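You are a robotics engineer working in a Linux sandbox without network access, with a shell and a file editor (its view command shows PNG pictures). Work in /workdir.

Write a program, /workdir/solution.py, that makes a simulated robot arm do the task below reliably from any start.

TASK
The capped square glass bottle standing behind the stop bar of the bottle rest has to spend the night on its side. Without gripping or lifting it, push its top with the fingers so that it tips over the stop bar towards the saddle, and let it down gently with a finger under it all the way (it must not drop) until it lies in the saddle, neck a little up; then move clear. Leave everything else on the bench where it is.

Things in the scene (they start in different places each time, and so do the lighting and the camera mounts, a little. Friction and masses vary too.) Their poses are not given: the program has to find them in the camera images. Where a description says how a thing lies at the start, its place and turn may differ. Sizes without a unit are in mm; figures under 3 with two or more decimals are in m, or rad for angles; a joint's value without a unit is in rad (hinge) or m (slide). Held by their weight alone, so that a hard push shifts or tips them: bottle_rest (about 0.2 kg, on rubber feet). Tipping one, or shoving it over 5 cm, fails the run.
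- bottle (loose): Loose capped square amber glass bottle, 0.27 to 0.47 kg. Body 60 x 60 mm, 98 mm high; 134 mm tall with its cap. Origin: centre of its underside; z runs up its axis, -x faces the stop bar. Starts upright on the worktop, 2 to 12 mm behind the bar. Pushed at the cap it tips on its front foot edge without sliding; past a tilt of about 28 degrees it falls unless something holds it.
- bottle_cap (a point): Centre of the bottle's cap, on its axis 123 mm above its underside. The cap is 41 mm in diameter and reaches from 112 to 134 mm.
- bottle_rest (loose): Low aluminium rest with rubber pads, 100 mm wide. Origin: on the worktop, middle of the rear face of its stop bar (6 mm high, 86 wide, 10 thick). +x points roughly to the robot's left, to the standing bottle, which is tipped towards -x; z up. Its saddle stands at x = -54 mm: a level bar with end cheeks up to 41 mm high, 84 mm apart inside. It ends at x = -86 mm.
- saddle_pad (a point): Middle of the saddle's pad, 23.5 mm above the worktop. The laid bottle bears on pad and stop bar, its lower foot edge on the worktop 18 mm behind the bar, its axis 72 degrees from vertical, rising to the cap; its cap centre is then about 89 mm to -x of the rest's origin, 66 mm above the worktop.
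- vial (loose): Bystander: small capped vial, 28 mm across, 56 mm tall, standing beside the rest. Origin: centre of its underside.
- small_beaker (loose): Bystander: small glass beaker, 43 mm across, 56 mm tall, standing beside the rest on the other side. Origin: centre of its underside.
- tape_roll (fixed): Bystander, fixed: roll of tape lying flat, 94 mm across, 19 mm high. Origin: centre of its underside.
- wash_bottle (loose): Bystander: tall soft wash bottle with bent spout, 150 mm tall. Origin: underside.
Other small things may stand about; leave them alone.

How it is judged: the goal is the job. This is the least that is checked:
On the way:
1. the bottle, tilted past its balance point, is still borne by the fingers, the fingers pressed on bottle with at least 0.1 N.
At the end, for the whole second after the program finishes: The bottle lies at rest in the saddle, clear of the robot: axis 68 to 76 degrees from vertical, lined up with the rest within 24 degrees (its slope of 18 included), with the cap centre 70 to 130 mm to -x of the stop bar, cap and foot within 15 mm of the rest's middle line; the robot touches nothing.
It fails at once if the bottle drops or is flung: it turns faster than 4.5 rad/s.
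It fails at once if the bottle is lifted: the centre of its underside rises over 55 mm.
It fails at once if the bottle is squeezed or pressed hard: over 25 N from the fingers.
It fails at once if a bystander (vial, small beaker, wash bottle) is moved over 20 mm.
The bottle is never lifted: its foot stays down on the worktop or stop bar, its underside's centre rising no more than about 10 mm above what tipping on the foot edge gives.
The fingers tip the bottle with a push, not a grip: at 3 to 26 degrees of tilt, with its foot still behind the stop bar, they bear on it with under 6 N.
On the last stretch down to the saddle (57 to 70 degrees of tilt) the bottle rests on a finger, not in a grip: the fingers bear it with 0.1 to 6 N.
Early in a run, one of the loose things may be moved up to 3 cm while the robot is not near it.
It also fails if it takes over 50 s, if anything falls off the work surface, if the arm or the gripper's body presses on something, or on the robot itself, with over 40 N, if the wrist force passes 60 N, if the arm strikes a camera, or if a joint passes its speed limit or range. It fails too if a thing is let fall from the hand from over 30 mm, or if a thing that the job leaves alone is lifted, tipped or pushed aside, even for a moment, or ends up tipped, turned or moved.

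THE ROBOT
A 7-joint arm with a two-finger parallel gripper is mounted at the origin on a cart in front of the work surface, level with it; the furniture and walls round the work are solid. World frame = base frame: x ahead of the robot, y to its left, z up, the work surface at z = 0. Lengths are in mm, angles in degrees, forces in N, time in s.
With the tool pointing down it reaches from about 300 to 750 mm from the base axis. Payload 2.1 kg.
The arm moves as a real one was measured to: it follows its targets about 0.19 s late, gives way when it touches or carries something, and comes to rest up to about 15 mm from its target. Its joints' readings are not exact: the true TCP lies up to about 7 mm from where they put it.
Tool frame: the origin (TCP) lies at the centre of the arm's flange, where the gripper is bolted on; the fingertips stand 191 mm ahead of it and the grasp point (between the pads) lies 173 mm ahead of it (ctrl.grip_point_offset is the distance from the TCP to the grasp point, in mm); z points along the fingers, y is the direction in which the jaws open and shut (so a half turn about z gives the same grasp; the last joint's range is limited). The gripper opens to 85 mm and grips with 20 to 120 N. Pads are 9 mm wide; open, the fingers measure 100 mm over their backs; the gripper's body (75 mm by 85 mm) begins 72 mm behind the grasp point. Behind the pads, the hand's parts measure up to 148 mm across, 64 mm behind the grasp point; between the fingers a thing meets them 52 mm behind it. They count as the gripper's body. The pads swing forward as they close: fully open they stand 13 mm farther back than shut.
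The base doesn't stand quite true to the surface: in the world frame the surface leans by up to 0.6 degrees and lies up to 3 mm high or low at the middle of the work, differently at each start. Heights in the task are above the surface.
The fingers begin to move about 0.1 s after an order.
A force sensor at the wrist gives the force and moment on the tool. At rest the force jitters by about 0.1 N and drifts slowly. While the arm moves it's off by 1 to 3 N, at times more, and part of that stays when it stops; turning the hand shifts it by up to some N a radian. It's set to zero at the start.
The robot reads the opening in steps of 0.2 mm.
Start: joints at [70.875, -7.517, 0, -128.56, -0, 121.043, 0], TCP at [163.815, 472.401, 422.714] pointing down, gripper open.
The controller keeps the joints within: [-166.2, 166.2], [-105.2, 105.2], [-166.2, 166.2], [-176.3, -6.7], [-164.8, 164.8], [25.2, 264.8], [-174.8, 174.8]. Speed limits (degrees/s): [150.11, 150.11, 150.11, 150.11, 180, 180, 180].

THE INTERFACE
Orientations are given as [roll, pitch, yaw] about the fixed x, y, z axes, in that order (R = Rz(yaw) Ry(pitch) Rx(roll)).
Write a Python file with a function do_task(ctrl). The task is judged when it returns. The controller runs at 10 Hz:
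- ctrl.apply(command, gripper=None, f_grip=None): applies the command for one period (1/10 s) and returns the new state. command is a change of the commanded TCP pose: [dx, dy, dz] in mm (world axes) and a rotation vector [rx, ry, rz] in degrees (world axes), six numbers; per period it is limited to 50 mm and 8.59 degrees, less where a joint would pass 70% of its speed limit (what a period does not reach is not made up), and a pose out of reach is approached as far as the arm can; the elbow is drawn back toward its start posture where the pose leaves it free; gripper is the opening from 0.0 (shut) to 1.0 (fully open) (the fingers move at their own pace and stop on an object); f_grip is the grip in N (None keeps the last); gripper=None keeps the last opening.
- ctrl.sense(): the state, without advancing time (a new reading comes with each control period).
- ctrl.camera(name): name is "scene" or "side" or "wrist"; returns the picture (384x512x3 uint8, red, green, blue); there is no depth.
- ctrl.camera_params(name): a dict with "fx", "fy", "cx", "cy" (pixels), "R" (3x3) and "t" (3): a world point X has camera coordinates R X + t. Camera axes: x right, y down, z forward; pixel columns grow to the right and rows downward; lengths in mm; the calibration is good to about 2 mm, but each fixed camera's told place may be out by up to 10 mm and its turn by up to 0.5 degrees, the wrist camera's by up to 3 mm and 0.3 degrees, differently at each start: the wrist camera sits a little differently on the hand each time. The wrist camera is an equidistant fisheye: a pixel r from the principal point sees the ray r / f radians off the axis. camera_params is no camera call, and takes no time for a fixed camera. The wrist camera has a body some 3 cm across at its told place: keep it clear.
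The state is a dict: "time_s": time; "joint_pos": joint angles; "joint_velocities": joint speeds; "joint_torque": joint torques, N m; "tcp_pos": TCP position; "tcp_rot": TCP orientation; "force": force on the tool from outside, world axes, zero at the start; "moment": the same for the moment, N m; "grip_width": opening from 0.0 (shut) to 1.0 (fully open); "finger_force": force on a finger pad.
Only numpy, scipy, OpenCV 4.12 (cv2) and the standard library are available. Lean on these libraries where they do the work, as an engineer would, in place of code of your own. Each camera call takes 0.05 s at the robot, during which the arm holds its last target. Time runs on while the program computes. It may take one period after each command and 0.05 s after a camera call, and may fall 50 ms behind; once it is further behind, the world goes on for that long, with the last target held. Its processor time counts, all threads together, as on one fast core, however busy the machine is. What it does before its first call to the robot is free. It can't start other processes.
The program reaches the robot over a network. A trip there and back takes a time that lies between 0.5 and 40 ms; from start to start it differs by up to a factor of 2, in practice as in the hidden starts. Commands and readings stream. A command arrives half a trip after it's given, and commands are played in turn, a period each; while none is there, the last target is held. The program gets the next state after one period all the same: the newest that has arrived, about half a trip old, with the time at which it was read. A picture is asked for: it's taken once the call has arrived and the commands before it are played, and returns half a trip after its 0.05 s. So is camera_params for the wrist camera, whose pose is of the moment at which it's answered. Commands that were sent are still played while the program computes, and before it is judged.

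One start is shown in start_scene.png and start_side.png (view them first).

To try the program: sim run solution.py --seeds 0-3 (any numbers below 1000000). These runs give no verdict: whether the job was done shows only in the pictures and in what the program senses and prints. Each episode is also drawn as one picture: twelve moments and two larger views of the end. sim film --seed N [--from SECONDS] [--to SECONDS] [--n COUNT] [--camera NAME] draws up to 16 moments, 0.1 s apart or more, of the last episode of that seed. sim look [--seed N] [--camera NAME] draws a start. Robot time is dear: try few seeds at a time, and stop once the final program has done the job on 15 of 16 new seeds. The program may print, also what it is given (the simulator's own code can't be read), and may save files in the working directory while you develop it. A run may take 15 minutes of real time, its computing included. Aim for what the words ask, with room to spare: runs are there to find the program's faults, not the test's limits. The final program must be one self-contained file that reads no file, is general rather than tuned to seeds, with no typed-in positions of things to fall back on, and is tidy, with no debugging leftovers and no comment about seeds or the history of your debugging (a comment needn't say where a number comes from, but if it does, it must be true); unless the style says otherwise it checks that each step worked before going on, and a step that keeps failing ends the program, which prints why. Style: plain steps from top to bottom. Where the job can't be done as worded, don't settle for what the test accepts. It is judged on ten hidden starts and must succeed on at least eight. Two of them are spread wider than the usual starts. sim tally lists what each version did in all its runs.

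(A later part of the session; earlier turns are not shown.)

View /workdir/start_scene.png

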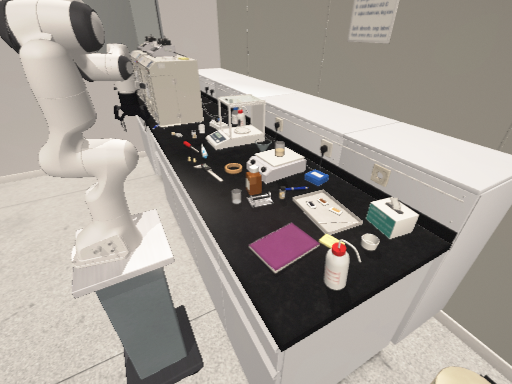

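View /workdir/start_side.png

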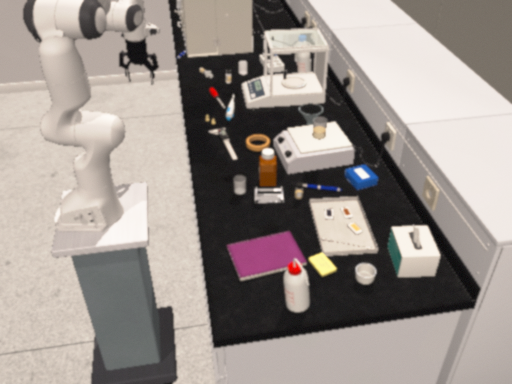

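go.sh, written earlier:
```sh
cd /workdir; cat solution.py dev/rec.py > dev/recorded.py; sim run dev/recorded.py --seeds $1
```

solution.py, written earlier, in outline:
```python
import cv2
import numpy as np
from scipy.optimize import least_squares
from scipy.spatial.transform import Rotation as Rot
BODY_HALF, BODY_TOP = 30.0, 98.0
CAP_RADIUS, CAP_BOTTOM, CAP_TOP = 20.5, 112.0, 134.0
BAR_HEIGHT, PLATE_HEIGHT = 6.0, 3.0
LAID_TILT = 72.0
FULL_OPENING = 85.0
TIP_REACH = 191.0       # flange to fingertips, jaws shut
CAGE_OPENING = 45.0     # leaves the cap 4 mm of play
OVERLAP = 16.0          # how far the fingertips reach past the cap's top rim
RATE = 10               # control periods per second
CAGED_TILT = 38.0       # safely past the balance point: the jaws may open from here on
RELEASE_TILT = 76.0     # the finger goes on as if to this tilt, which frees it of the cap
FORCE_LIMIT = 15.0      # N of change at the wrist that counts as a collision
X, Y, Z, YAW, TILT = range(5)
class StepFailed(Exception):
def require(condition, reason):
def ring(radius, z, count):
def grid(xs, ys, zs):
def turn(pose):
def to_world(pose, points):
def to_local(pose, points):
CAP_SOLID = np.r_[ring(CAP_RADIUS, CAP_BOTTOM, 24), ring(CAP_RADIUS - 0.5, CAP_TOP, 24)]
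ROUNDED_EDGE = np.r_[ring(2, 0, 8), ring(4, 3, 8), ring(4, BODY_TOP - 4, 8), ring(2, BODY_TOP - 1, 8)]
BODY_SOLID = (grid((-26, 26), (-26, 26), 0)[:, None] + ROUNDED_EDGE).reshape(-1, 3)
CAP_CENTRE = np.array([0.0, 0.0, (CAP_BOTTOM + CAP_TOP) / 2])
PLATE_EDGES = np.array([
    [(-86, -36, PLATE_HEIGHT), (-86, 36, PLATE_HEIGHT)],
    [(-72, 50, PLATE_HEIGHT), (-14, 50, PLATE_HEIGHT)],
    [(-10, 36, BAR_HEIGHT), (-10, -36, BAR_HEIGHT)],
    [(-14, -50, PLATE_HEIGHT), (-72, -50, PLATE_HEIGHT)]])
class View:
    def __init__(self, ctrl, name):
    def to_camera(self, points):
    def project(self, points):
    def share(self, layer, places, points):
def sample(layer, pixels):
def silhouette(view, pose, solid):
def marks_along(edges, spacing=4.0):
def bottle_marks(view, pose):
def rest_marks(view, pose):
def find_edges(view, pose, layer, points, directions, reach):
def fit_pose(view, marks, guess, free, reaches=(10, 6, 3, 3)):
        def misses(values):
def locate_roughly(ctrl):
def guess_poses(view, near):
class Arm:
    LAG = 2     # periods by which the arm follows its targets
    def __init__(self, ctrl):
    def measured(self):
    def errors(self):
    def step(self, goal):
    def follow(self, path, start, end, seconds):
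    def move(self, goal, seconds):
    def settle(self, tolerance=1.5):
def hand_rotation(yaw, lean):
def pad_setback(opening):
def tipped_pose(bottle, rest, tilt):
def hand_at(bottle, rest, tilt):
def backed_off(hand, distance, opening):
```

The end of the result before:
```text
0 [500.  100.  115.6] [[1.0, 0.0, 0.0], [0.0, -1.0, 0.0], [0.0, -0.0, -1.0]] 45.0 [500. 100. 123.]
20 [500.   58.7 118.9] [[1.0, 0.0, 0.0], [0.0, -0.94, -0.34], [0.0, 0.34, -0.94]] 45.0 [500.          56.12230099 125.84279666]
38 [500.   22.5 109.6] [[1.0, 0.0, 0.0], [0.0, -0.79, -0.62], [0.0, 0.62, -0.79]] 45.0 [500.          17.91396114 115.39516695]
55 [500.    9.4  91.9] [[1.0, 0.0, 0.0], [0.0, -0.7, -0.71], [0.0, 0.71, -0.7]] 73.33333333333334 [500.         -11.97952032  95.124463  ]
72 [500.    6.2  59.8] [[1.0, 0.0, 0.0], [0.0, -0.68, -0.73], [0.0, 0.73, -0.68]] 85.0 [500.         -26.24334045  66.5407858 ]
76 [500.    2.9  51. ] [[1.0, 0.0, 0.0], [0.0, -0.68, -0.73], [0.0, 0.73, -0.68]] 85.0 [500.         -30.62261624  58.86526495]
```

```bash
cd /workdir; bash dev/go.sh 0; cat > dev/show.py <<'E'
import pickle,glob,sys,cv2,numpy as np
np.set_printoptions(suppress=True,linewidth=200,precision=1)
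pics,G=pickle.load(open(sorted(glob.glob('data/run_*'))[int(sys.argv[1])],'rb'))
I=[p[1] for p in pics if p[0]=='wrist'][-12:]
while len(I)%3: I.append(I[0]*0)
cv2.imwrite('pics/m.png',np.vstack([np.hstack(I[i:i+3]) for i in range(0,len(I),3)])[...,::-1])
if len(sys.argv)>2:
  for p,R,w,e,s in G[36::2]:
    print('%.1f'%s['time_s'],p,'lean %.0f w %.1f/%.1f'%(np.degrees(np.arccos(-R[2,2].clip(-1,1))),w,s['grip_width']*85),e,s['force'],'%.2f'%s['finger_force'])
E
python3 dev/show.py -1 v
```

View /workdir/pics/m.png

```text
seed 0: ran (37.1 s, 0.05 s of it while the program computed)
  peaks (forces smoothed over 0.04 s; joint_speed as a share of its limit): {'wrist_N': 0.86, 'joint_speed': 0.29}
  printed:
    [532. 176.   0.] [535.3 157.6   4.8  73.9   0. ] 0.7307692307692307 [527.  117.4   8.9  73.    0. ] 0.9375
    [537.1 156.8   4.9  74.4   0. ] 0.9384615384615385 [528.  117.5   9.8  72.8   0. ] 0.921875
    20 [536.6 155.1  15.2  74.4  20. ] (array([533.9, 156.5,  14.2,  74. ,  18.6]), np.float64(0.8837209302325582))
    38 [535.4 150.7  23.4  74.4  38. ] (array([530.7, 151.9,  22.3,  74.4,  38.7]), np.float64(0.8671875))
    55 [533.9 144.4  29.5  73.6  55. ] (array([527.3, 145.1,  23.8,  74.8,  54.2]), np.float64(0.6178861788617886))
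    68 [533.7 143.1  32.7  73.   68. ] (array([527.5, 146.9,  31.9,  73.7,  70.6]), np.float64(0.76))
    76 [533.6 142.7  34.   72.8  76. ] (array([527.5, 147.3,  32.7,  74.2,  71.7]), np.float64(0.672))
    data/run_1799217363754.pkl
seed 0 drawn, picture: /workdir/pics/film_6_0.png
1 run
3.9 [562. 126. 190.] lean 0 w 70.0/70.0 [-3.7  0.9  1.3  0.3  0.4  0.4] [ 6.5 -6.7  0.1] 0.00
4.0 [562. 126. 190.] lean 0 w 70.0/70.0 [-2.5 -0.9  1.3  0.2  0.2  0.5] [ 6.3 -6.3 -0. ] 0.00
4.4 [561.3 126.8 189.4] lean 0 w 70.0/70.0 [-1.5 -1.8  1.9  0.1 -0.   0.4] [ 6.1 -6.3 -0.1] 0.00
4.6 [559.5 129.  187.6] lean 0 w 70.0/70.0 [-1.9 -1.7  1.6 -0.  -0.1  0.3] [ 6.2 -6.7 -0.1] 0.00
4.8 [556.5 132.5 184.9] lean 0 w 70.0/70.0 [-3.2 -1.6  0.1 -0.1 -0.2  0.2] [ 6.3 -6.8 -0.4] 0.00
5.0 [552.8 136.9 181.5] lean 0 w 70.0/70.0 [-4.4 -1.9 -1.6 -0.2 -0.3  0. ] [ 6.8 -7.4 -0.1] 0.00
5.2 [548.7 141.8 177.7] lean 0 w 70.0/70.0 [-2.2 -1.8 -0.7 -0.2 -0.9 -0.1] [ 7.3 -8.1 -0.1] 0.00
5.4 [544.5 146.7 173.9] lean 0 w 70.0/70.0 [ 2.5 -1.3 -0.  -0.2 -1.6 -0.1] [ 6.  -6.8 -1.4] 0.00
5.6 [540.8 151.1 170.4] lean 0 w 70.0/70.0 [ 4.7 -1.3 -0.5 -0.4 -1.7  0. ] [ 5.8 -7.3 -0.1] 0.00
5.8 [537.9 154.6 167.7] lean 0 w 70.0/70.0 [ 4.  -1.5 -0.5 -0.5 -1.3  0.1] [ 6.3 -8.5 -0. ] 0.00
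6.0 [536.  156.8 166. ] lean 0 w 70.0/70.0 [ 2.4 -1.  -0.1 -0.5 -0.8  0.2] [ 6.2 -8.1  0.1] 0.00
6.2 [535.3 157.6 165.4] lean 0 w 70.0/70.0 [ 0.9 -0.3  0.3 -0.3 -0.5  0.2] [ 6.1 -9.3  0. ] 0.00
6.4 [535.3 157.6 165.4] lean 0 w 70.0/70.0 [ 0.1  0.1  0.4 -0.2 -0.3  0.3] [ 6.  -8.4 -0.4] 0.00
6.7 [535.3 157.6 165.1] lean 0 w 70.0/70.0 [-0.3  0.5 -0.1 -0.1 -0.1  0.3] [ 6.3 -8.6  0.1] 0.00
6.9 [535.4 157.5 162.9] lean 0 w 70.0/70.0 [-0.3  0.4 -0.3 -0.1 -0.1  0.3] [ 6.2 -8.4  0.2] 0.00
7.1 [535.6 157.5 158.8] lean 0 w 70.0/70.0 [ 0.2  0.2 -1.1 -0.1  0.   0.2] [ 5.9 -8.3  0.4] 0.00
7.3 [535.8 157.4 153.1] lean 0 w 70.0/70.0 [ 1.3  0.2 -2.4 -0.1  0.1  0.2] [ 6.5 -8.8 -0.1] 0.00
7.5 [536.1 157.3 146.4] lean 0 w 70.0/70.0 [ 2.9  0.5 -4.2 -0.1  0.2  0.2] [ 6.4 -8.2 -0. ] 0.00
7.7 [536.3 157.1 139.4] lean 0 w 70.0/70.0 [ 3.5  0.7 -4.8 -0.1  0.3  0.3] [ 5.9 -7.9  0.3] 0.00
7.9 [536.6 157.  132.7] lean 0 w 70.0/70.0 [ 2.5  0.6 -2.7 -0.   0.3  0.4] [ 6.1 -7.3  0.6] 0.00
8.1 [536.8 156.9 127.1] lean 0 w 70.0/70.0 [1.3 0.3 0.4 0.1 0.2 0.5] [ 5.9 -8.8 -0.2] 0.00
8.3 [537.  156.9 122.9] lean 0 w 70.0/70.0 [0.6 0.2 2.3 0.1 0.1 0.6] [ 6.3 -9.6  0.3] 0.00
8.5 [537.1 156.8 120.8] lean 0 w 70.0/70.0 [ 0.3  0.1  2.3  0.1 -0.   0.6] [ 6.2 -8.3 -0.4] 0.00
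8.7 [537.1 156.8 120.5] lean 0 w 70.0/70.0 [ 0.3 -0.   1.3  0.1 -0.   0.6] [ 6.4 -8.6 -0. ] 0.00
8.9 [537.1 156.8 120.5] lean 0 w 70.0/70.0 [ 0.3 -0.1  1.   0.1 -0.   0.6] [ 5.9 -8.6 -0. ] 0.00
9.2 [537.1 156.8 120.5] lean 0 w 68.3/69.5 [ 0.2  0.1  1.   0.1 -0.   0.4] [ 6.1 -8.6  0.1] 0.00
9.4 [537.1 156.8 120.5] lean 0 w 63.8/66.4 [ 0.2  0.   1.   0.1 -0.   0.3] [ 6.2 -8.5 -0. ] 0.00
9.7 [537.1 156.8 120.5] lean 0 w 57.5/60.8 [ 0.2  0.1  1.1  0.  -0.   0.2] [ 6.3 -8.8  0. ] 0.00
9.8 [537.1 156.8 120.5] lean 0 w 51.2/54.4 [ 0.2  0.   1.   0.  -0.   0.1] [ 6.3 -8.6  0.2] 0.00
10.1 [537.1 156.8 120.5] lean 0 w 46.7/48.8 [ 0.2  0.   1.   0.  -0.   0. ] [ 6.1 -8.7 -0.1] 0.00
10.2 [537.1 156.8 120.5] lean 0 w 45.0/45.5 [ 0.2  0.   1.   0.  -0.   0. ] [ 5.9 -8.6  0.2] 0.00
10.4 [537.1 156.8 120.5] lean 0 w 45.0/45.0 [-0.1 -0.   0.8  0.  -0.  -0. ] [ 6.1 -8.4 -0.1] 0.00
10.8 [537.1 156.7 120.5] lean 0 w 45.0/45.0 [-0.6 -0.2  0.4 -0.   0.  -0. ] [ 6.1 -8.5  0.2] 0.00
11.0 [536.8 155.9 120.7] lean 0 w 45.0/45.0 [-0.7 -0.1  0.4  0.   0.  -0. ] [ 6.2 -8.3  0. ] 0.00
11.2 [536.4 154.2 121.2] lean 1 w 45.0/45.0 [-2.   0.6  0.5  0.4  0.  -0.2] [ 5.5 -8.1 -0.3] 0.00
11.4 [535.7 151.8 121.7] lean 3 w 45.0/45.0 [-5.2  1.7  0.3  1.1  0.1 -0.4] [ 5.8 -8.  -0.2] 0.27
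11.6 [534.8 148.7 122.3] lean 4 w 45.0/45.0 [-7.2  0.3  0.7  1.2  0.1 -0.5] [ 6.1 -7.4 -0. ] 0.28
11.8 [533.8 145.1 123. ] lean 6 w 45.0/45.0 [-6.5 -0.3  0.9  0.9  0.1 -0.4] [ 6.7 -8.5  0.2] 0.33
12.0 [532.7 141.2 123.5] lean 8 w 45.0/45.0 [-4.2  0.2  0.4  0.5  0.1 -0.3] [ 7.2 -8.3 -0.4] 0.32
12.2 [531.6 137.  123.9] lean 10 w 45.0/45.0 [-0.8  0.4 -0.3  0.2 -0.1 -0.2] [ 6.9 -8.3 -0.6] 0.28
12.4 [530.4 132.9 124.2] lean 12 w 45.0/45.0 [ 1.7  0.3 -0.6 -0.  -0.2 -0.2] [ 6.9 -7.6 -0.5] 0.26
12.6 [529.3 128.9 124.3] lean 14 w 45.0/45.0 [ 3.  -0.1 -0.6 -0.2 -0.2 -0.2] [ 6.5 -6.7  0.3] 0.19
12.8 [528.3 125.2 124.3] lean 16 w 45.0/45.0 [ 3.  -0.4 -0.3 -0.2 -0.3 -0.2] [ 6.  -8.   0.6] 0.19
13.0 [527.4 122.1 124.2] lean 17 w 45.0/45.0 [ 2.5 -0.9 -0.1 -0.3 -0.3 -0.2] [ 6.6 -8.2  1.2] 0.18
13.2 [526.7 119.7 124. ] lean 19 w 45.0/45.0 [ 1.7 -0.9  0.2 -0.3 -0.3 -0.3] [ 6.  -8.   0.8] 0.14
13.4 [526.3 118.  123.9] lean 20 w 45.0/45.0 [ 0.6 -0.3  0.4 -0.3 -0.2 -0.2] [ 6.3 -7.9  0.2] 0.11
13.6 [526.  117.1 123.8] lean 20 w 45.0/45.0 [-0.2  0.2  0.4 -0.2 -0.1 -0.2] [ 6.  -7.8  0.2] 0.09
13.8 [526.  117.  123.8] lean 20 w 45.0/45.0 [-0.4  0.6  0.2 -0.2 -0.  -0.1] [ 6.3 -8.2  0.7] 0.08
14.0 [526.  117.  123.8] lean 20 w 45.0/45.0 [-0.3  0.5 -0.  -0.2  0.  -0.1] [ 6.1 -8.1  0.7] 0.08
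14.3 [525.9 116.6 123.7] lean 20 w 45.0/45.0 [-0.3 -0.2 -0.3 -0.2  0.1 -0.2] [ 6.4 -8.   0.4] 0.10
14.5 [525.6 115.4 123.6] lean 21 w 45.0/45.0 [-0.3 -0.4 -0.3 -0.1  0.1 -0. ] [ 6.4 -8.   0.6] 0.10
14.7 [525.  113.6 123.4] lean 22 w 45.0/45.0 [-0.4 -0.5 -0.2 -0.   0.1  0. ] [ 6.4 -7.9  0.6] 0.11
14.9 [524.4 111.  123. ] lean 23 w 45.0/45.0 [-0.6 -0.3 -0.1  0.   0.1  0.1] [ 6.  -8.7  0.2] 0.10
15.1 [523.5 108.  122.5] lean 24 w 45.0/45.0 [-0.9  0.1  0.4  0.1  0.2  0.1] [ 5.8 -7.6  0.9] 0.08
15.3 [522.6 104.6 121.8] lean 26 w 45.0/45.0 [-1.5  0.8  1.   0.3  0.4  0.2] [ 6.4 -7.9  0.6] 0.05
15.5 [521.6 101.  121. ] lean 28 w 45.0/45.0 [-2.3  1.6  1.5  0.6  0.7  0.3] [ 5.9 -8.3  1.3] 0.03
15.7 [520.5  97.4 120. ] lean 30 w 45.0/45.0 [-2.1  1.8  1.8  0.9  0.8  0.4] [ 7.  -8.5  0.4] 0.00
15.9 [519.6  93.8 119. ] lean 32 w 45.0/45.0 [-0.3  1.   1.   0.7  0.5  0.3] [ 6.9 -8.1  0.5] 0.00
16.1 [518.6  90.6 117.8] lean 33 w 45.0/45.0 [ 1.3  0.8 -0.5  0.5  0.2  0.1] [ 7.1 -8.7  0.5] 0.08
16.3 [517.8  87.7 116.8] lean 35 w 45.0/45.0 [ 2.5  0.5 -2.6  0.3  0.2  0. ] [ 6.5 -8.9  0.5] 0.10
16.5 [517.2  85.3 115.8] lean 36 w 45.0/45.0 [ 3.1 -0.  -4.4  0.2  0.2  0. ] [ 6.7 -8.4  0.3] 0.11
16.7 [516.7  83.6 115.1] lean 37 w 45.0/45.0 [ 3.2 -0.  -3.8  0.2  0.2 -0. ] [ 5.6 -8.4  1.1] 0.11
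16.9 [516.4  82.5 114.6] lean 38 w 45.0/45.0 [ 3.8  0.7 -0.9  0.2  0.   0. ] [ 7.  -9.   1.2] 0.13
17.1 [516.3  82.1 114.5] lean 38 w 45.0/45.0 [ 4.5  1.7  1.8  0.2 -0.1  0. ] [ 6.4 -9.1  1.6] 0.16
17.3 [516.3  82.1 114.5] lean 38 w 45.0/45.0 [ 3.7  1.9  2.4  0.1 -0.2  0. ] [ 5.9 -8.6  0.7] 0.14
17.5 [516.3  82.1 114.5] lean 38 w 45.0/45.0 [ 1.6  0.6  1.4  0.  -0.  -0.1] [ 6.4 -8.4  0.1] 0.13
17.8 [516.3  82.1 114.4] lean 38 w 45.1/45.0 [-0.9 -0.8 -0.  -0.   0.2 -0.3] [ 6.1 -8.2  0.9] 0.12
18.0 [516.2  81.7 114.2] lean 38 w 45.7/45.3 [-1.  -0.8 -0.1 -0.   0.2 -0.3] [ 6.  -8.   0.7] 0.13
18.2 [515.9  80.9 113.8] lean 39 w 46.9/46.3 [-0.9 -0.7 -0.2  0.  -0.  -0. ] [ 6.  -8.7  0.1] 0.15
18.4 [515.6  79.9 113.1] lean 40 w 48.6/47.7 [-0.8 -0.4 -0.4  0.  -0.2  0.1] [ 6.4 -8.3  0.7] 0.16
18.6 [515.2  78.6 112.2] lean 41 w 50.8/49.7 [-0.6  0.1 -0.3  0.  -0.2  0.1] [ 5.6 -8.   0.6] 0.17
18.8 [514.7  77.1 111. ] lean 42 w 53.4/52.0 [-0.4  0.4 -0.   0.  -0.2  0.1] [ 6.1 -7.9  0.8] 0.18
19.0 [514.1  75.5 109.4] lean 43 w 56.2/54.8 [-0.2  0.5  0.1  0.  -0.2  0. ] [ 6.  -9.3  0.5] 0.20
19.2 [513.6  74.  107.7] lean 43 w 59.2/57.7 [-0.2  0.4  0.2  0.  -0.2 -0. ] [ 5.7 -8.7  1.1] 0.22
19.4 [513.1  72.6 105.7] lean 44 w 62.1/60.6 [-0.2  0.2  0.2  0.  -0.1 -0. ] [ 6.  -9.  -0.1] 0.25
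19.6 [512.7  71.3 103.7] lean 45 w 64.9/63.6 [-0.2  0.   0.2  0.  -0.1 -0.1] [ 6.6 -8.4  0.4] 0.27
19.8 [512.3  70.3 101.7] lean 45 w 67.5/66.3 [-0.1 -0.   0.3  0.  -0.1 -0.1] [ 5.9 -8.5  0.6] 0.29
20.0 [512.   69.5  99.9] lean 45 w 69.7/68.6 [-0.1 -0.   0.3  0.  -0.1 -0.1] [ 6.5 -8.7  0.5] 0.31
20.2 [511.8  68.9  98.4] lean 45 w 71.4/70.6 [-0.1 -0.   0.3  0.  -0.  -0.1] [ 6.3 -9.   0.8] 0.32
20.4 [511.6  68.5  97.4] lean 46 w 72.6/72.0 [-0.1  0.1  0.3  0.  -0.  -0. ] [ 6.2 -8.9  0.7] 0.33
20.6 [511.5  68.3  96.8] lean 46 w 73.3/73.0 [-0.2  0.1  0.2  0.  -0.  -0. ] [ 6.8 -8.9  0.5] 0.34
20.8 [511.5  68.3  96.8] lean 46 w 73.3/73.3 [-0.2  0.1  0.  -0.  -0.  -0. ] [ 6.5 -8.9  0.7] 0.34
21.0 [511.5  68.3  96.8] lean 46 w 73.3/73.3 [-0.3  0.  -0.1 -0.1  0.  -0. ] [ 6.2 -9.   0.8] 0.34
21.3 [511.5  68.2  96.6] lean 46 w 73.6/73.4 [-0.3 -0.1 -0.3 -0.1  0.  -0. ] [ 6.3 -8.7  0.5] 0.34
21.5 [511.4  68.   95.9] lean 46 w 74.3/73.9 [-0.3 -0.3 -0.5 -0.1  0.  -0. ] [ 6.3 -8.8  0.8] 0.34
21.7 [511.3  67.7  94.9] lean 46 w 75.4/74.9 [-0.2 -0.5 -0.6 -0.1  0.  -0.1] [ 6.5 -8.6  0.6] 0.33
21.9 [511.1  67.4  93.5] lean 46 w 76.9/76.1 [-0.  -0.6 -0.5 -0.1 -0.  -0.1] [ 6.4 -8.5  1.3] 0.32
22.1 [511.   67.   91.7] lean 46 w 78.8/77.8 [ 0.2 -0.5 -0.3 -0.1 -0.1 -0.1] [ 6.5 -8.9  0.7] 0.29
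22.3 [510.8  66.6  89.6] lean 46 w 80.8/79.7 [ 0.4 -0.5 -0.2 -0.2 -0.1 -0.1] [ 6.4 -8.2  0.9] 0.29
22.5 [510.8  66.8  87.3] lean 46 w 83.0/81.9 [ 0.6 -0.6 -0.4 -0.2 -0.1 -0.1] [ 6.2 -8.2  0.8] 0.30
22.7 [510.7  66.9  84.8] lean 46 w 85.0/84.2 [ 0.9 -0.5 -0.7 -0.3 -0.1 -0.2] [ 6.3 -8.9  0.7] 0.31
22.9 [510.4  66.   82.2] lean 46 w 85.0/85.0 [ 1.4 -0.5 -1.1 -0.4 -0.1 -0.2] [ 6.1 -8.8  1.3] 0.36
23.1 [510.1  65.3  79.8] lean 47 w 85.0/85.0 [ 1.6 -0.6 -1.3 -0.5 -0.1 -0.2] [ 6.  -8.7  0.8] 0.33
23.3 [509.9  64.8  77.6] lean 47 w 85.0/85.0 [ 2.  -0.9 -1.3 -0.6 -0.1 -0.2] [ 6.2 -8.9  0.6] 0.37
23.5 [509.7  64.4  75.7] lean 47 w 85.0/85.0 [ 2.5 -1.2 -1.3 -0.7 -0.2 -0.3] [ 6.  -8.4  0.6] 0.38
23.7 [509.6  64.2  74.3] lean 47 w 85.0/85.0 [ 2.4 -1.3 -1.3 -0.7 -0.1 -0.3] [ 5.7 -9.   1.1] 0.37
23.9 [509.5  64.   73.4] lean 47 w 85.0/85.0 [ 1.3 -1.1 -0.8 -0.6 -0.1 -0.2] [ 6.3 -9.3  0.4] 0.34
24.1 [509.5  64.   73.2] lean 47 w 85.0/85.0 [ 0.2 -0.9 -0.  -0.4 -0.1 -0.2] [ 6.3 -8.6  0.5] 0.32
24.3 [509.5  64.   73.2] lean 47 w 85.0/85.0 [-0.4 -0.6  0.5 -0.3 -0.1 -0.1] [ 6.1 -8.8  0.7] 0.30
24.6 [509.5  64.   73.1] lean 47 w 85.0/85.0 [-0.8 -0.5  0.6 -0.2 -0.  -0.1] [ 6.1 -8.5  0.5] 0.28
24.8 [509.5  63.9  72.2] lean 47 w 85.0/85.0 [-0.9 -0.4  0.5 -0.2 -0.  -0.1] [ 6.  -8.4  0.5] 0.27
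25.0 [509.4  63.8  70.7] lean 47 w 85.0/85.0 [-1.2 -0.1 -0.2 -0.1  0.  -0.1] [ 6.2 -8.6  0.3] 0.27
25.2 [509.3  63.7  68.6] lean 47 w 85.0/85.0 [-1.4  0.2 -0.9 -0.1  0.1 -0. ] [ 6.4 -9.3  0.7] 0.29
25.4 [509.2  63.7  66. ] lean 47 w 85.0/85.0 [-1.5  0.4 -1.4 -0.1  0.1  0. ] [ 6.2 -8.4  1.2] 0.00
25.6 [509.1  63.3  63.3] lean 47 w 85.0/85.0 [-1.5 -0.1 -2.  -0.1  0.2  0. ] [ 6.2 -8.8  1.3] 0.00
25.8 [508.8  62.4  60.8] lean 47 w 85.0/85.0 [-1.  -0.5 -1.3 -0.1  0.1 -0. ] [ 6.5 -8.7  1.6] 0.00
26.0 [508.5  61.6  58.5] lean 47 w 85.0/85.0 [-0.1 -0.4 -0.2 -0.1  0.1  0. ] [ 6.3 -9.   1.6] 0.00
26.2 [508.4  61.1  56.9] lean 47 w 85.0/85.0 [ 0.8 -0.   0.6 -0.1  0.   0. ] [ 6.1 -8.8  1.1] 0.00
26.4 [508.3  60.8  56.1] lean 47 w 85.0/85.0 [ 1.3  0.1  0.8 -0.  -0.   0. ] [ 6.2 -9.   1.1] 0.00
26.6 [508.3  60.8  55.9] lean 47 w 85.0/85.0 [ 1.4 -0.1  0.6 -0.  -0.   0. ] [ 6.1 -8.5  1. ] 0.00
26.8 [508.3  60.8  55.9] lean 47 w 85.0/85.0 [ 1.2 -0.2  0.5 -0.  -0.   0. ] [ 5.9 -8.7  1.2] 0.00
27.1 [507.9  59.6  57.1] lean 47 w 85.0/85.0 [ 0.6 -0.3  0.  -0.   0.1  0. ] [ 6.3 -8.7  1.1] 0.00
27.4 [506.8  56.1  60.5] lean 47 w 85.0/85.0 [-0.6 -0.3  0.8 -0.   0.1  0.1] [ 6.3 -8.2  0.8] 0.00
27.6 [505.2  50.7  65.8] lean 47 w 85.0/85.0 [-3.1 -0.4  3.5  0.   0.2  0.5] [ 6.4 -8.1  0.8] 0.00
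27.8 [503.1  43.9  72.5] lean 47 w 85.0/85.0 [-6.5 -0.2  7.6  0.1  0.4  1. ] [ 5.9 -8.6  1.4] 0.00
27.9 [500.7  36.4  79.9] lean 47 w 85.0/85.0 [-9.5  1.   9.   0.7  1.   0.7] [ 6.1 -9.1  1.3] 0.00
28.1 [498.4  28.8  87.3] lean 47 w 85.0/85.0 [-10.3   1.5   5.    0.6   1.4   0.3] [ 7.3 -8.3 -0.1] 0.00
28.4 [496.3  22.   93.9] lean 47 w 85.0/85.0 [-6.9  1.9  0.2  0.3  1.2  0. ] [ 6. -8.  1.] 0.00
28.6 [494.6  16.6  99.2] lean 47 w 85.0/85.0 [-1.8  1.4 -2.6  0.2  0.9 -0. ] [ 5.8 -9.   0.9] 0.00
28.8 [493.5  13.2 102.6] lean 47 w 85.0/85.0 [ 1.9  0.4 -3.2  0.2  0.5 -0. ] [ 5.4 -8.9  1.7] 0.00
28.9 [493.2  12.  103.8] lean 47 w 85.0/85.0 [ 3.2 -0.3 -2.3  0.2  0.3  0. ] [ 6.4 -8.3  1.6] 0.00
29.1 [493.2  12.  103.8] lean 47 w 85.0/85.0 [ 3.6 -0.7 -1.2  0.2  0.1  0. ] [ 6.4 -8.8  1.2] 0.00
29.4 [493.2  12.  103.8] lean 47 w 85.0/85.0 [ 3.7 -0.7 -1.1  0.2  0.1  0.1] [ 6.3 -8.5  1.4] 0.00
29.6 [493.2  12.  103.8] lean 47 w 85.0/85.0 [ 3.7 -0.7 -1.1  0.2  0.   0.1] [ 6.3 -8.5  1. ] 0.00
29.8 [493.2  12.  103.8] lean 47 w 85.0/85.0 [ 3.7 -0.6 -1.1  0.2  0.   0.1] [ 6.4 -8.4  1.1] 0.00
29.9 [493.2  12.  103.8] lean 47 w 85.0/85.0 [ 3.2 -0.4 -1.4  0.2  0.   0.1] [ 6.3 -8.3  0.8] 0.00
30.1 [493.2  12.  103.8] lean 47 w 85.0/85.0 [ 1.9  0.  -2.3  0.2  0.1  0.2] [ 6.  -8.7  1.5] 0.00
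30.4 [493.2  12.  103.8] lean 47 w 85.0/85.0 [ 0.7  0.4 -2.2  0.2  0.1  0.1] [ 6.5 -8.5  0.8] 0.00
30.6 [493.2  12.  103.8] lean 47 w 85.0/85.0 [-0.   0.5 -0.9  0.1  0.   0.1] [ 6.3 -9.   1.2] 0.00
30.9 [493.9  12.7 105. ] lean 46 w 85.0/85.0 [-0.4  0.5  0.7  0.1 -0.1  0.1] [ 6.2 -8.5  1.4] 0.00
31.1 [496.2  15.  108.5] lean 44 w 85.0/85.0 [ 0.2  1.2  1.6 -0.4 -0.1 -0.1] [ 5.9 -8.8  1.3] 0.00
31.3 [499.8  18.6 114.1] lean 41 w 85.0/85.0 [ 1.1  0.3  3.  -1.9 -0.4 -0.6] [ 6.3 -7.8 -0.2] 0.00
31.5 [504.5  23.3 121.4] lean 36 w 85.0/85.0 [ 0.2  0.4  4.1 -2.3 -0.7 -0.8] [ 5.1 -8.4  1.5] 0.00
31.7 [510.   28.9 130.1] lean 31 w 85.0/85.0 [-1.1 -1.   2.7 -1.8 -0.7 -0.8] [ 7.2 -8.2  0.9] 0.00
31.9 [516.   34.9 139.4] lean 25 w 85.0/85.0 [-0.6 -2.3 -0.2 -1.1 -0.7 -0.8] [ 5.7 -7.5  0.4] 0.00
32.1 [522.1  41.  148.9] lean 19 w 85.0/85.0 [ 1.5 -2.2 -2.4 -0.6 -0.7 -0.6] [ 6.2 -7.6  0.8] 0.00
32.3 [527.9  46.8 158. ] lean 13 w 85.0/85.0 [ 3.5 -1.  -2.9 -0.2 -0.7 -0.4] [ 6.6 -8.9 -0.3] 0.00
32.5 [533.1  52.  166. ] lean 8 w 85.0/85.0 [ 1.7  0.9 -2.6  0.2  0.2  0. ] [ 5.6 -7.8  1.6] 0.00
32.7 [537.2  56.2 172.6] lean 4 w 85.0/85.0 [ 0.4  1.  -3.6  0.4  1.2  0.2] [ 6.1 -9.2 -0.1] 0.00
32.9 [540.2  59.2 177.2] lean 2 w 85.0/85.0 [ 1.1  0.3 -3.4  0.3  1.1  0.2] [ 6.7 -9.2 -0.2] 0.00
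33.1 [541.7  60.7 179.5] lean 0 w 85.0/85.0 [ 0.4 -0.8 -1.4  0.1  0.7  0.2] [ 6.3 -8.6  0.6] 0.00
33.3 [541.9  60.9 179.8] lean 0 w 85.0/85.0 [-1.3 -1.8  1.   0.   0.4  0.1] [ 7.3 -8.1  0.5] 0.00
33.5 [541.9  60.9 179.8] lean 0 w 85.0/85.0 [-2.8 -0.7  2.3  0.1  0.1  0.2] [ 6.2 -8.4  0.2] 0.00
33.7 [541.9  60.9 179.8] lean 0 w 85.0/85.0 [-2.8  1.1  2.4  0.2 -0.1  0.3] [ 6.4 -8.9  0.3] 0.00
33.9 [541.9  60.9 179.8] lean 0 w 85.0/85.0 [-2.6  1.3  2.4  0.3 -0.1  0.3] [ 6.3 -8.7  0.1] 0.00
34.1 [541.9  60.9 179.8] lean 0 w 85.0/85.0 [-2.3  0.8  2.5  0.3 -0.2  0.3] [ 6.2 -8.7 -0.2] 0.00
34.3 [541.9  60.9 179.8] lean 0 w 85.0/85.0 [-2.2  0.3  2.6  0.3 -0.2  0.2] [ 6.3 -8.8  0.1] 0.00
34.5 [541.9  60.9 179.8] lean 0 w 85.0/85.0 [-2.1  0.3  2.4  0.4 -0.2  0.2] [ 6.4 -8.7 -0.2] 0.00
34.7 [541.9  60.9 179.8] lean 0 w 85.0/85.0 [-2.   0.5  1.   0.4 -0.1  0.2] [ 6.4 -8.4  0.5] 0.00
34.9 [541.9  60.9 179.8] lean 0 w 85.0/85.0 [-1.9  0.8 -0.8  0.5 -0.1  0.2] [ 6.2 -8.1  0.1] 0.00
35.1 [541.9  60.9 179.8] lean 0 w 85.0/85.0 [-1.9  1.  -1.7  0.5 -0.   0.2] [ 6.3 -8.7 -0.2] 0.00
35.3 [541.9  60.9 179.8] lean 0 w 85.0/85.0 [-1.9  1.  -1.8  0.6  0.   0.2] [ 6.3 -8.7 -0.1] 0.00
35.5 [541.9  60.9 179.8] lean 0 w 85.0/85.0 [-1.9  1.  -1.8  0.6  0.   0.2] [ 6.  -8.9  0. ] 0.00
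35.7 [541.9  60.9 179.8] lean 0 w 85.0/85.0 [-1.   1.1 -0.9  0.6 -0.1  0.2] [ 6.3 -8.7  0.1] 0.00
```

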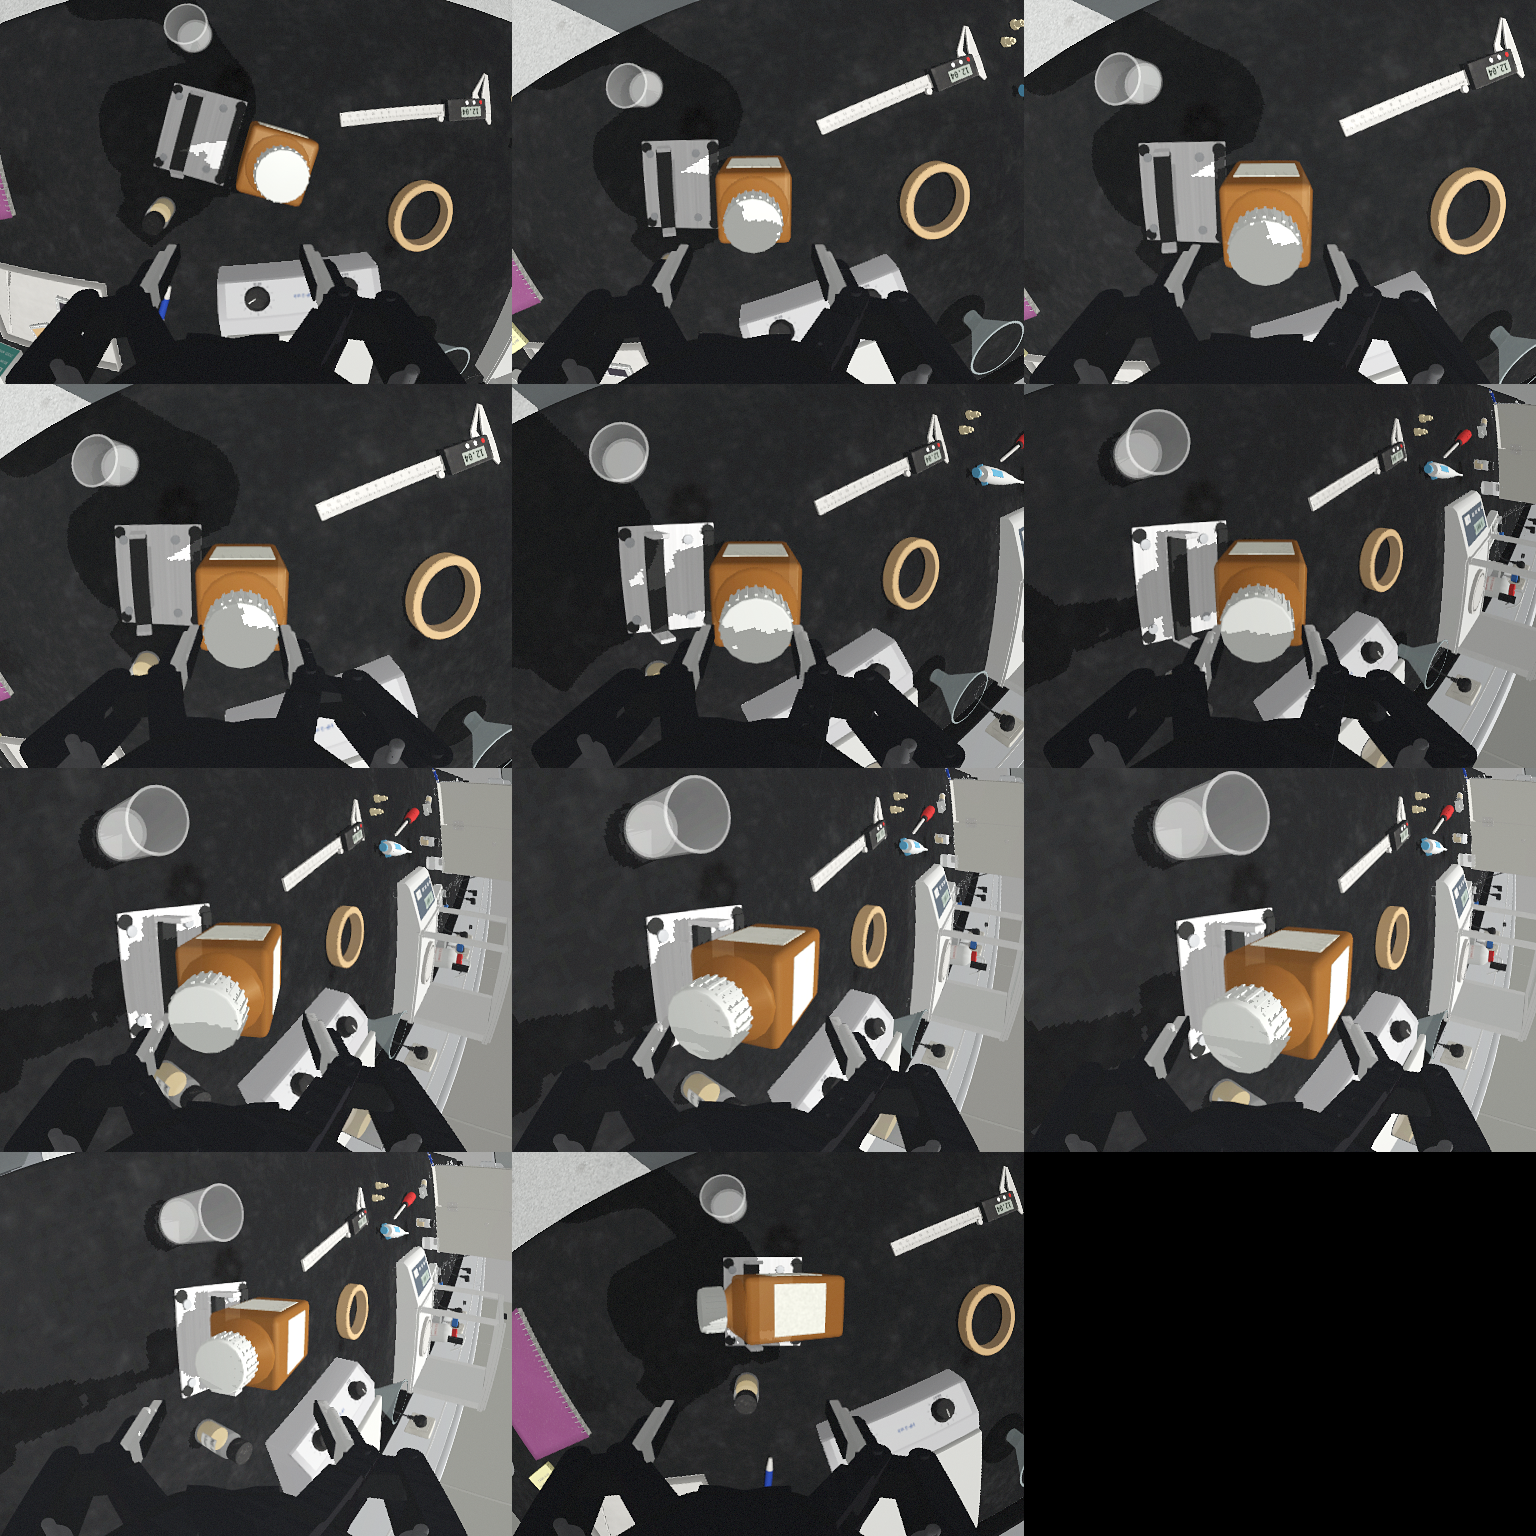

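View /workdir/pics/film_6_0.png

```bash
cd /workdir; cat > dev/lib.py <<'E'
import pickle,glob,sys,cv2,numpy as np
sys.path.insert(0,'/workdir')
from solution import *
np.set_printoptions(suppress=True,linewidth=200,precision=1)
class C:
    def __init__(s,p): s.p=p
    def camera(s,n): return s.p[1]
    def camera_params(s,n): return s.p[2]
def load(i): return pickle.load(open(sorted(glob.glob('data/run_*'))[i],'rb'))
def view(p): return View(C(p),p[0])
E
cat > dev/b.py <<'E'
from lib import *
pics,G=load(-1)
W=[p for p in pics if p[0]=='wrist']
rest=np.array([528,117.5,9.8,72.8,0]);b=np.array([537.1,156.8,4.9,74.4,0])
for p,t in zip(W,[0,0,0,0,20,38,55,70,72,72,72]):
    v=view(p);s=p[3];R=Rot.from_euler('xyz',s['tcp_rot'],degrees=True)
    cam=R.inv().apply(-p[2]['R'].T@p[2]['t']-s['tcp_pos']);cr=(R.inv()*Rot.from_matrix(p[2]['R'].T)).as_euler('xyz',degrees=True)
    r,q=fit_pose(v,rest_marks,rest,[0,1,2,3]); bb,q2=fit_pose(v,bottle_marks,tipped_pose(b,rest,t),[0,1,2,3,4])
    print(t,cam,cr,'rest',r,round(q,2),'bot',bb,round(q2,2),'cap in tool',R.inv().apply(to_world(bb,CAP_CENTRE)-s['tcp_pos']),'in rest',to_local(r,to_world(bb,CAP_CENTRE)))
for p,R,w,e,s in G[84:190:2]: print(round(s['time_s'],1),s['joint_pos'].round(2).tolist(),e[:3])
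v=view(W[3]);s=W[3][3];R=Rot.from_euler('xyz',s['tcp_rot'],degrees=True)
im=cv2.resize(W[3][1][190:320,150:330],None,fx=6,fy=6,interpolation=cv2.INTER_CUBIC)
for q in v.project(R.apply(grid((-4.5,4.5),(-22.5,22.5),(191-2.5,191-2.5-36)))+s['tcp_pos']):
    cv2.circle(im,tuple(((q-(150,190))*6+3).astype(int)),3,(0,255,0),-1)
cv2.imwrite('pics/m.png',im[...,::-1])
E
python3 dev/b.py
```

View /workdir/pics/m.png

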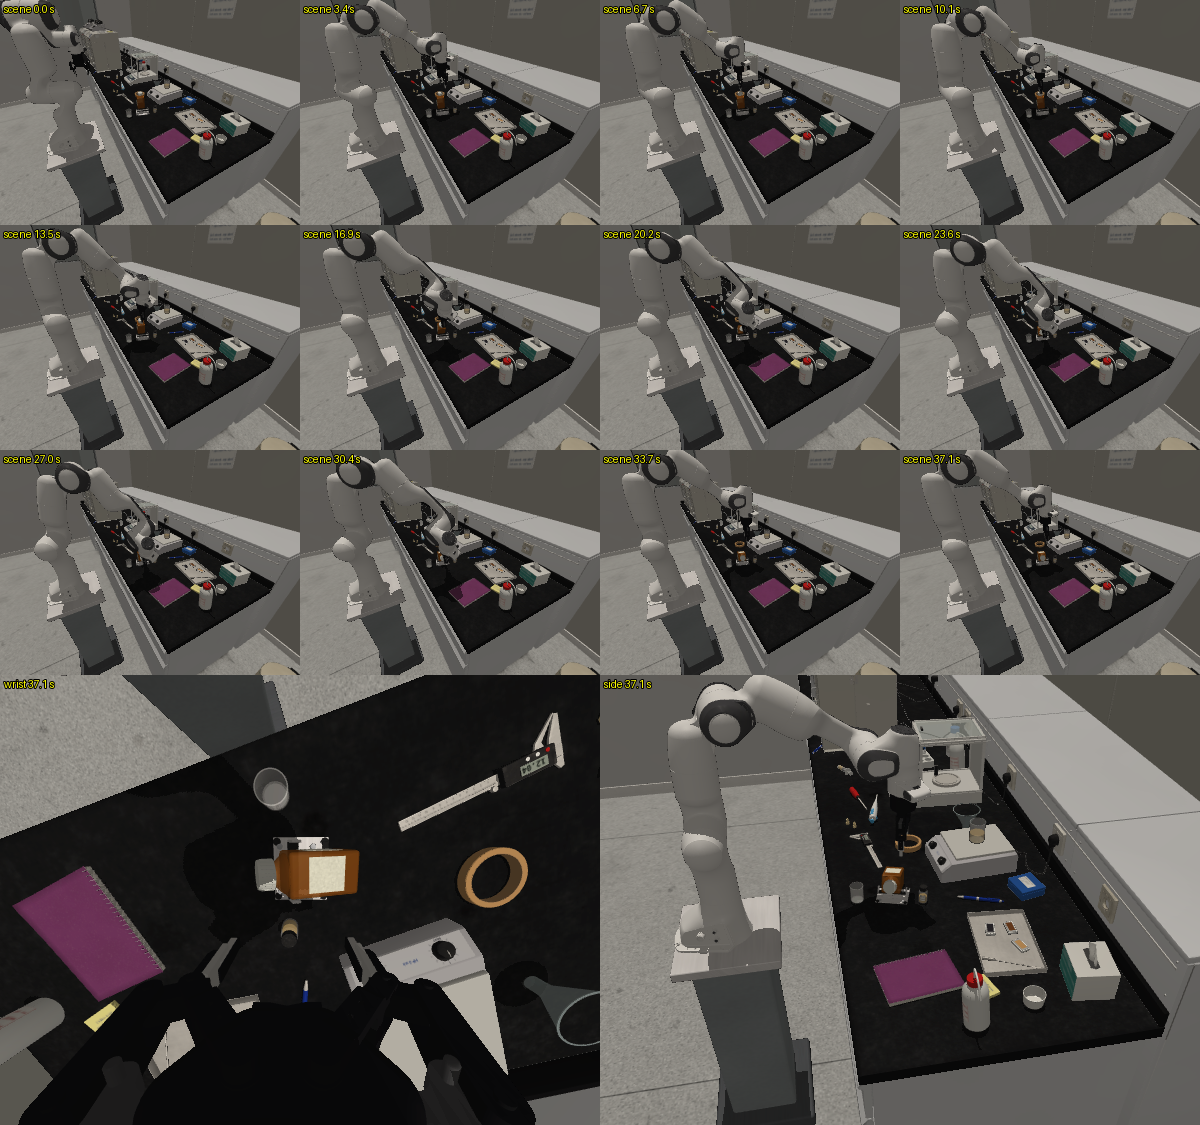

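```text
0 [-80.5  -6.7  19.2] [-16.4  -0.  -90. ] rest [527.  117.4   8.9  73.    0. ] 0.94 bot [535.5 156.9   3.   74.   -0.7] 0.77 cap in tool [-28.2 -30.5 253.3] in rest [ 41.7   3.5 117.1]
0 [-80.5  -6.7  19.2] [-16.4  -0.  -90. ] rest [528.  117.5   9.8  72.8   0. ] 0.92 bot [537.  156.2   4.7  74.3  -0.4] 0.95 cap in tool [  1.8  -0.3 228.6] in rest [ 40.5   2.8 117.9]
0 [-80.5  -6.7  19.2] [-16.4  -0.  -90. ] rest [527.4 119.2   9.6  72.7   0. ] 0.92 bot [536.2 158.    6.   74.4  -0.4] 0.91 cap in tool [ -0.9  -1.7 181.4] in rest [ 40.5   3.  119.5]
0 [-80.5  -6.7  19.2] [-16.4  -0.  -90. ] rest [527.3 119.4   9.8  72.7   0. ] 0.92 bot [536.4 158.    5.6  74.7  -0.4] 0.84 cap in tool [ -1.4  -1.6 182.4] in rest [ 40.5   2.8 118.7]
20 [-80.5  -6.7  19.2] [-16.4  -0.  -90. ] rest [525.1 117.7   7.   73.1   0. ] 0.94 bot [533.9 156.5  14.2  74.   18.6] 0.88 cap in tool [ -3.6  -3.2 184.9] in rest [  0.4   2.2 123.7]
38 [-80.5  -6.7  19.2] [-16.4  -0.  -90. ] rest [523.2 117.8   2.6  73.2   0. ] 0.64 bot [530.7 151.9  22.3  74.4  38.7] 0.87 cap in tool [ -5.2   2.6 183.7] in rest [-42.1   1.  115.7]
55 [-80.5  -6.7  19.2] [-16.4  -0.  -90. ] rest [521.  118.4   1.9  73.3   0. ] 0.58 bot [527.3 145.   23.9  74.8  54.2] 0.6 cap in tool [ -4.7  16.  176.2] in rest [-72.4  -1.   94. ]
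70 [-80.5  -6.7  19.2] [-16.4  -0.  -90. ] rest [513.3 106.5  32.   73.3   0. ] 0.47 bot [527.5 146.9  31.9  73.7  70.6] 0.76 cap in tool [ -6.3  21.7 167.3] in rest [-73.2  -2.8  40.8]
72 [-80.5  -6.7  19.2] [-16.4  -0.  -90. ] rest [521.3 119.2   2.8  73.2   0. ] 0.5 bot [527.5 147.3  32.7  74.2  71.7] 0.67 cap in tool [ -3.4   8.  159.6] in rest [-88.1   0.2  68.4]
72 [-80.5  -6.7  19.2] [-16.4  -0.  -90. ] rest [518.5 115.3   4.8  73.1   0. ] 0.59 bot [526.3 146.8  29.5  74.2  71.5] 0.74 cap in tool [ -5.7  10.5 231.6] in rest [-84.2  -0.7  63.7]
72 [-80.5  -6.7  19.2] [-16.4  -0.  -90. ] rest [526.6 115.6   6.5  72.8   0. ] 0.45 bot [531.5 142.4  32.4  73.3  72. ] 0.72 cap in tool [-33.5  40.  301.2] in rest [-89.9   2.1  63.8]
8.9 [19.24, 10.76, -2.96, -123.79, 0.61, 134.49, 32.04] [ 0.3 -0.1  1. ]
9.2 [19.02, 10.76, -2.76, -123.79, 0.61, 134.49, 31.83] [0.2 0.1 1. ]
9.4 [18.88, 10.76, -2.63, -123.79, 0.61, 134.49, 31.69] [0.2 0.  1. ]
9.7 [18.74, 10.76, -2.49, -123.8, 0.61, 134.5, 31.57] [0.2 0.1 1.1]
9.8 [18.61, 10.76, -2.37, -123.79, 0.6, 134.5, 31.5] [0.2 0.  1. ]
10.1 [18.49, 10.76, -2.25, -123.79, 0.58, 134.5, 31.46] [0.2 0.  1. ]
10.2 [18.39, 10.76, -2.15, -123.79, 0.56, 134.5, 31.45] [0.2 0.  1. ]
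10.4 [18.3, 10.76, -2.06, -123.76, 0.54, 134.5, 31.45] [-0.1 -0.   0.8]
10.8 [18.18, 10.76, -1.94, -123.71, 0.51, 134.5, 31.45] [-0.6 -0.2  0.4]
11.0 [18.1, 10.76, -1.88, -123.7, 0.51, 134.5, 31.41] [-0.7 -0.1  0.4]
11.2 [17.83, 10.76, -1.79, -123.7, 0.51, 134.61, 31.1] [-2.   0.6  0.5]
11.4 [17.31, 10.76, -1.64, -123.7, 0.55, 134.98, 30.43] [-5.2  1.7  0.3]
11.6 [16.63, 10.54, -1.44, -124.13, 1.86, 135.75, 28.91] [-7.2  0.3  0.7]
11.8 [15.67, 9.7, -1.27, -125.5, 4.29, 137.04, 26.44] [-6.5 -0.3  0.9]
12.0 [14.54, 8.47, -1.15, -127.33, 7.34, 138.35, 23.31] [-4.2  0.2  0.4]
12.2 [13.42, 7.14, -1.06, -129.25, 10.76, 139.5, 19.75] [-0.8  0.4 -0.3]
12.4 [12.36, 6.03, -1.02, -130.95, 14.37, 140.49, 15.94] [ 1.7  0.3 -0.6]
12.6 [11.35, 5.25, -1.02, -132.26, 18.01, 141.23, 12.03] [ 3.  -0.1 -0.6]
12.8 [10.38, 4.79, -1.02, -133.2, 21.52, 141.78, 8.22] [ 3.  -0.4 -0.3]
13.0 [9.47, 4.53, -1.02, -133.84, 24.74, 142.05, 4.69] [ 2.5 -0.9 -0.1]
13.2 [8.67, 4.39, -1.02, -134.32, 27.48, 142.22, 1.64] [ 1.7 -0.9  0.2]
13.4 [7.98, 4.33, -1.02, -134.64, 29.63, 142.34, -0.79] [ 0.6 -0.3  0.4]
13.6 [7.48, 4.27, -1.02, -134.87, 31.09, 142.38, -2.45] [-0.2  0.2  0.4]
13.8 [7.23, 4.18, -1.01, -135.03, 31.81, 142.42, -3.27] [-0.4  0.6  0.2]
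14.0 [7.13, 4.11, -0.91, -135.13, 31.92, 142.52, -3.36] [-0.3  0.5 -0. ]
14.3 [7.04, 4.04, -0.72, -135.19, 31.93, 142.64, -3.36] [-0.3 -0.2 -0.3]
14.5 [6.91, 4.02, -0.64, -135.26, 32.17, 142.66, -3.48] [-0.3 -0.4 -0.3]
14.7 [6.61, 3.97, -0.61, -135.42, 33.09, 142.66, -4.42] [-0.4 -0.5 -0.2]
14.9 [6.11, 3.89, -0.61, -135.71, 34.69, 142.66, -6.22] [-0.6 -0.3 -0.1]
15.1 [5.44, 3.83, -0.61, -136.11, 36.85, 142.66, -8.69] [-0.9  0.1  0.4]
15.3 [4.63, 3.82, -0.61, -136.53, 39.42, 142.66, -11.66] [-1.5  0.8  1. ]
15.5 [3.73, 3.82, -0.61, -137.0, 42.22, 142.66, -14.91] [-2.3  1.6  1.5]
15.7 [2.72, 3.82, -0.62, -137.42, 45.05, 142.2, -18.24] [-2.1  1.8  1.8]
15.9 [1.64, 3.82, -0.8, -137.67, 47.73, 140.81, -21.53] [-0.3  1.   1. ]
16.1 [0.56, 3.82, -1.12, -137.88, 50.17, 139.22, -24.67] [ 1.3  0.8 -0.5]
16.3 [-0.5, 3.82, -1.37, -138.06, 52.35, 137.73, -27.5] [ 2.5  0.5 -2.6]
16.5 [-1.5, 3.87, -1.49, -138.21, 54.22, 136.46, -29.95] [ 3.1 -0.  -4.4]
16.7 [-2.42, 4.29, -1.5, -138.22, 55.76, 135.54, -32.04] [ 3.2 -0.  -3.8]
16.9 [-3.17, 4.9, -1.5, -138.22, 56.94, 134.93, -33.75] [ 3.8  0.7 -0.9]
17.1 [-3.69, 5.4, -1.5, -138.21, 57.67, 134.56, -34.87] [4.5 1.7 1.8]
17.3 [-3.99, 5.69, -1.42, -138.0, 57.89, 134.3, -35.21] [3.7 1.9 2.4]
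17.5 [-4.27, 5.86, -1.01, -137.66, 57.9, 134.23, -35.21] [1.6 0.6 1.4]
17.8 [-4.72, 5.98, -0.4, -137.31, 57.9, 134.22, -35.21] [-0.9 -0.8 -0. ]
18.0 [-4.96, 6.01, -0.2, -137.28, 57.91, 134.18, -35.21] [-1.  -0.8 -0.1]
18.2 [-5.41, 6.07, 0.05, -137.28, 58.12, 133.95, -35.23] [-0.9 -0.7 -0.2]
18.4 [-6.01, 6.23, 0.22, -137.28, 58.68, 133.49, -35.82] [-0.8 -0.4 -0.4]
18.6 [-6.75, 6.52, 0.35, -137.28, 59.52, 132.83, -36.98] [-0.6  0.1 -0.3]
18.8 [-7.56, 6.89, 0.46, -137.28, 60.47, 132.11, -38.39] [-0.4  0.4 -0. ]
19.0 [-8.37, 7.3, 0.6, -137.28, 61.43, 131.4, -39.81] [-0.2  0.5  0.1]
19.2 [-9.16, 7.72, 0.77, -137.28, 62.32, 130.77, -41.13] [-0.2  0.4  0.2]
19.4 [-9.9, 8.15, 0.98, -137.28, 63.1, 130.25, -42.31] [-0.2  0.2  0.2]
19.6 [-10.6, 8.57, 1.21, -137.28, 63.76, 129.85, -43.33] [-0.2  0.   0.2]
19.8 [-11.24, 8.97, 1.48, -137.28, 64.31, 129.56, -44.19] [-0.1 -0.   0.3]
```

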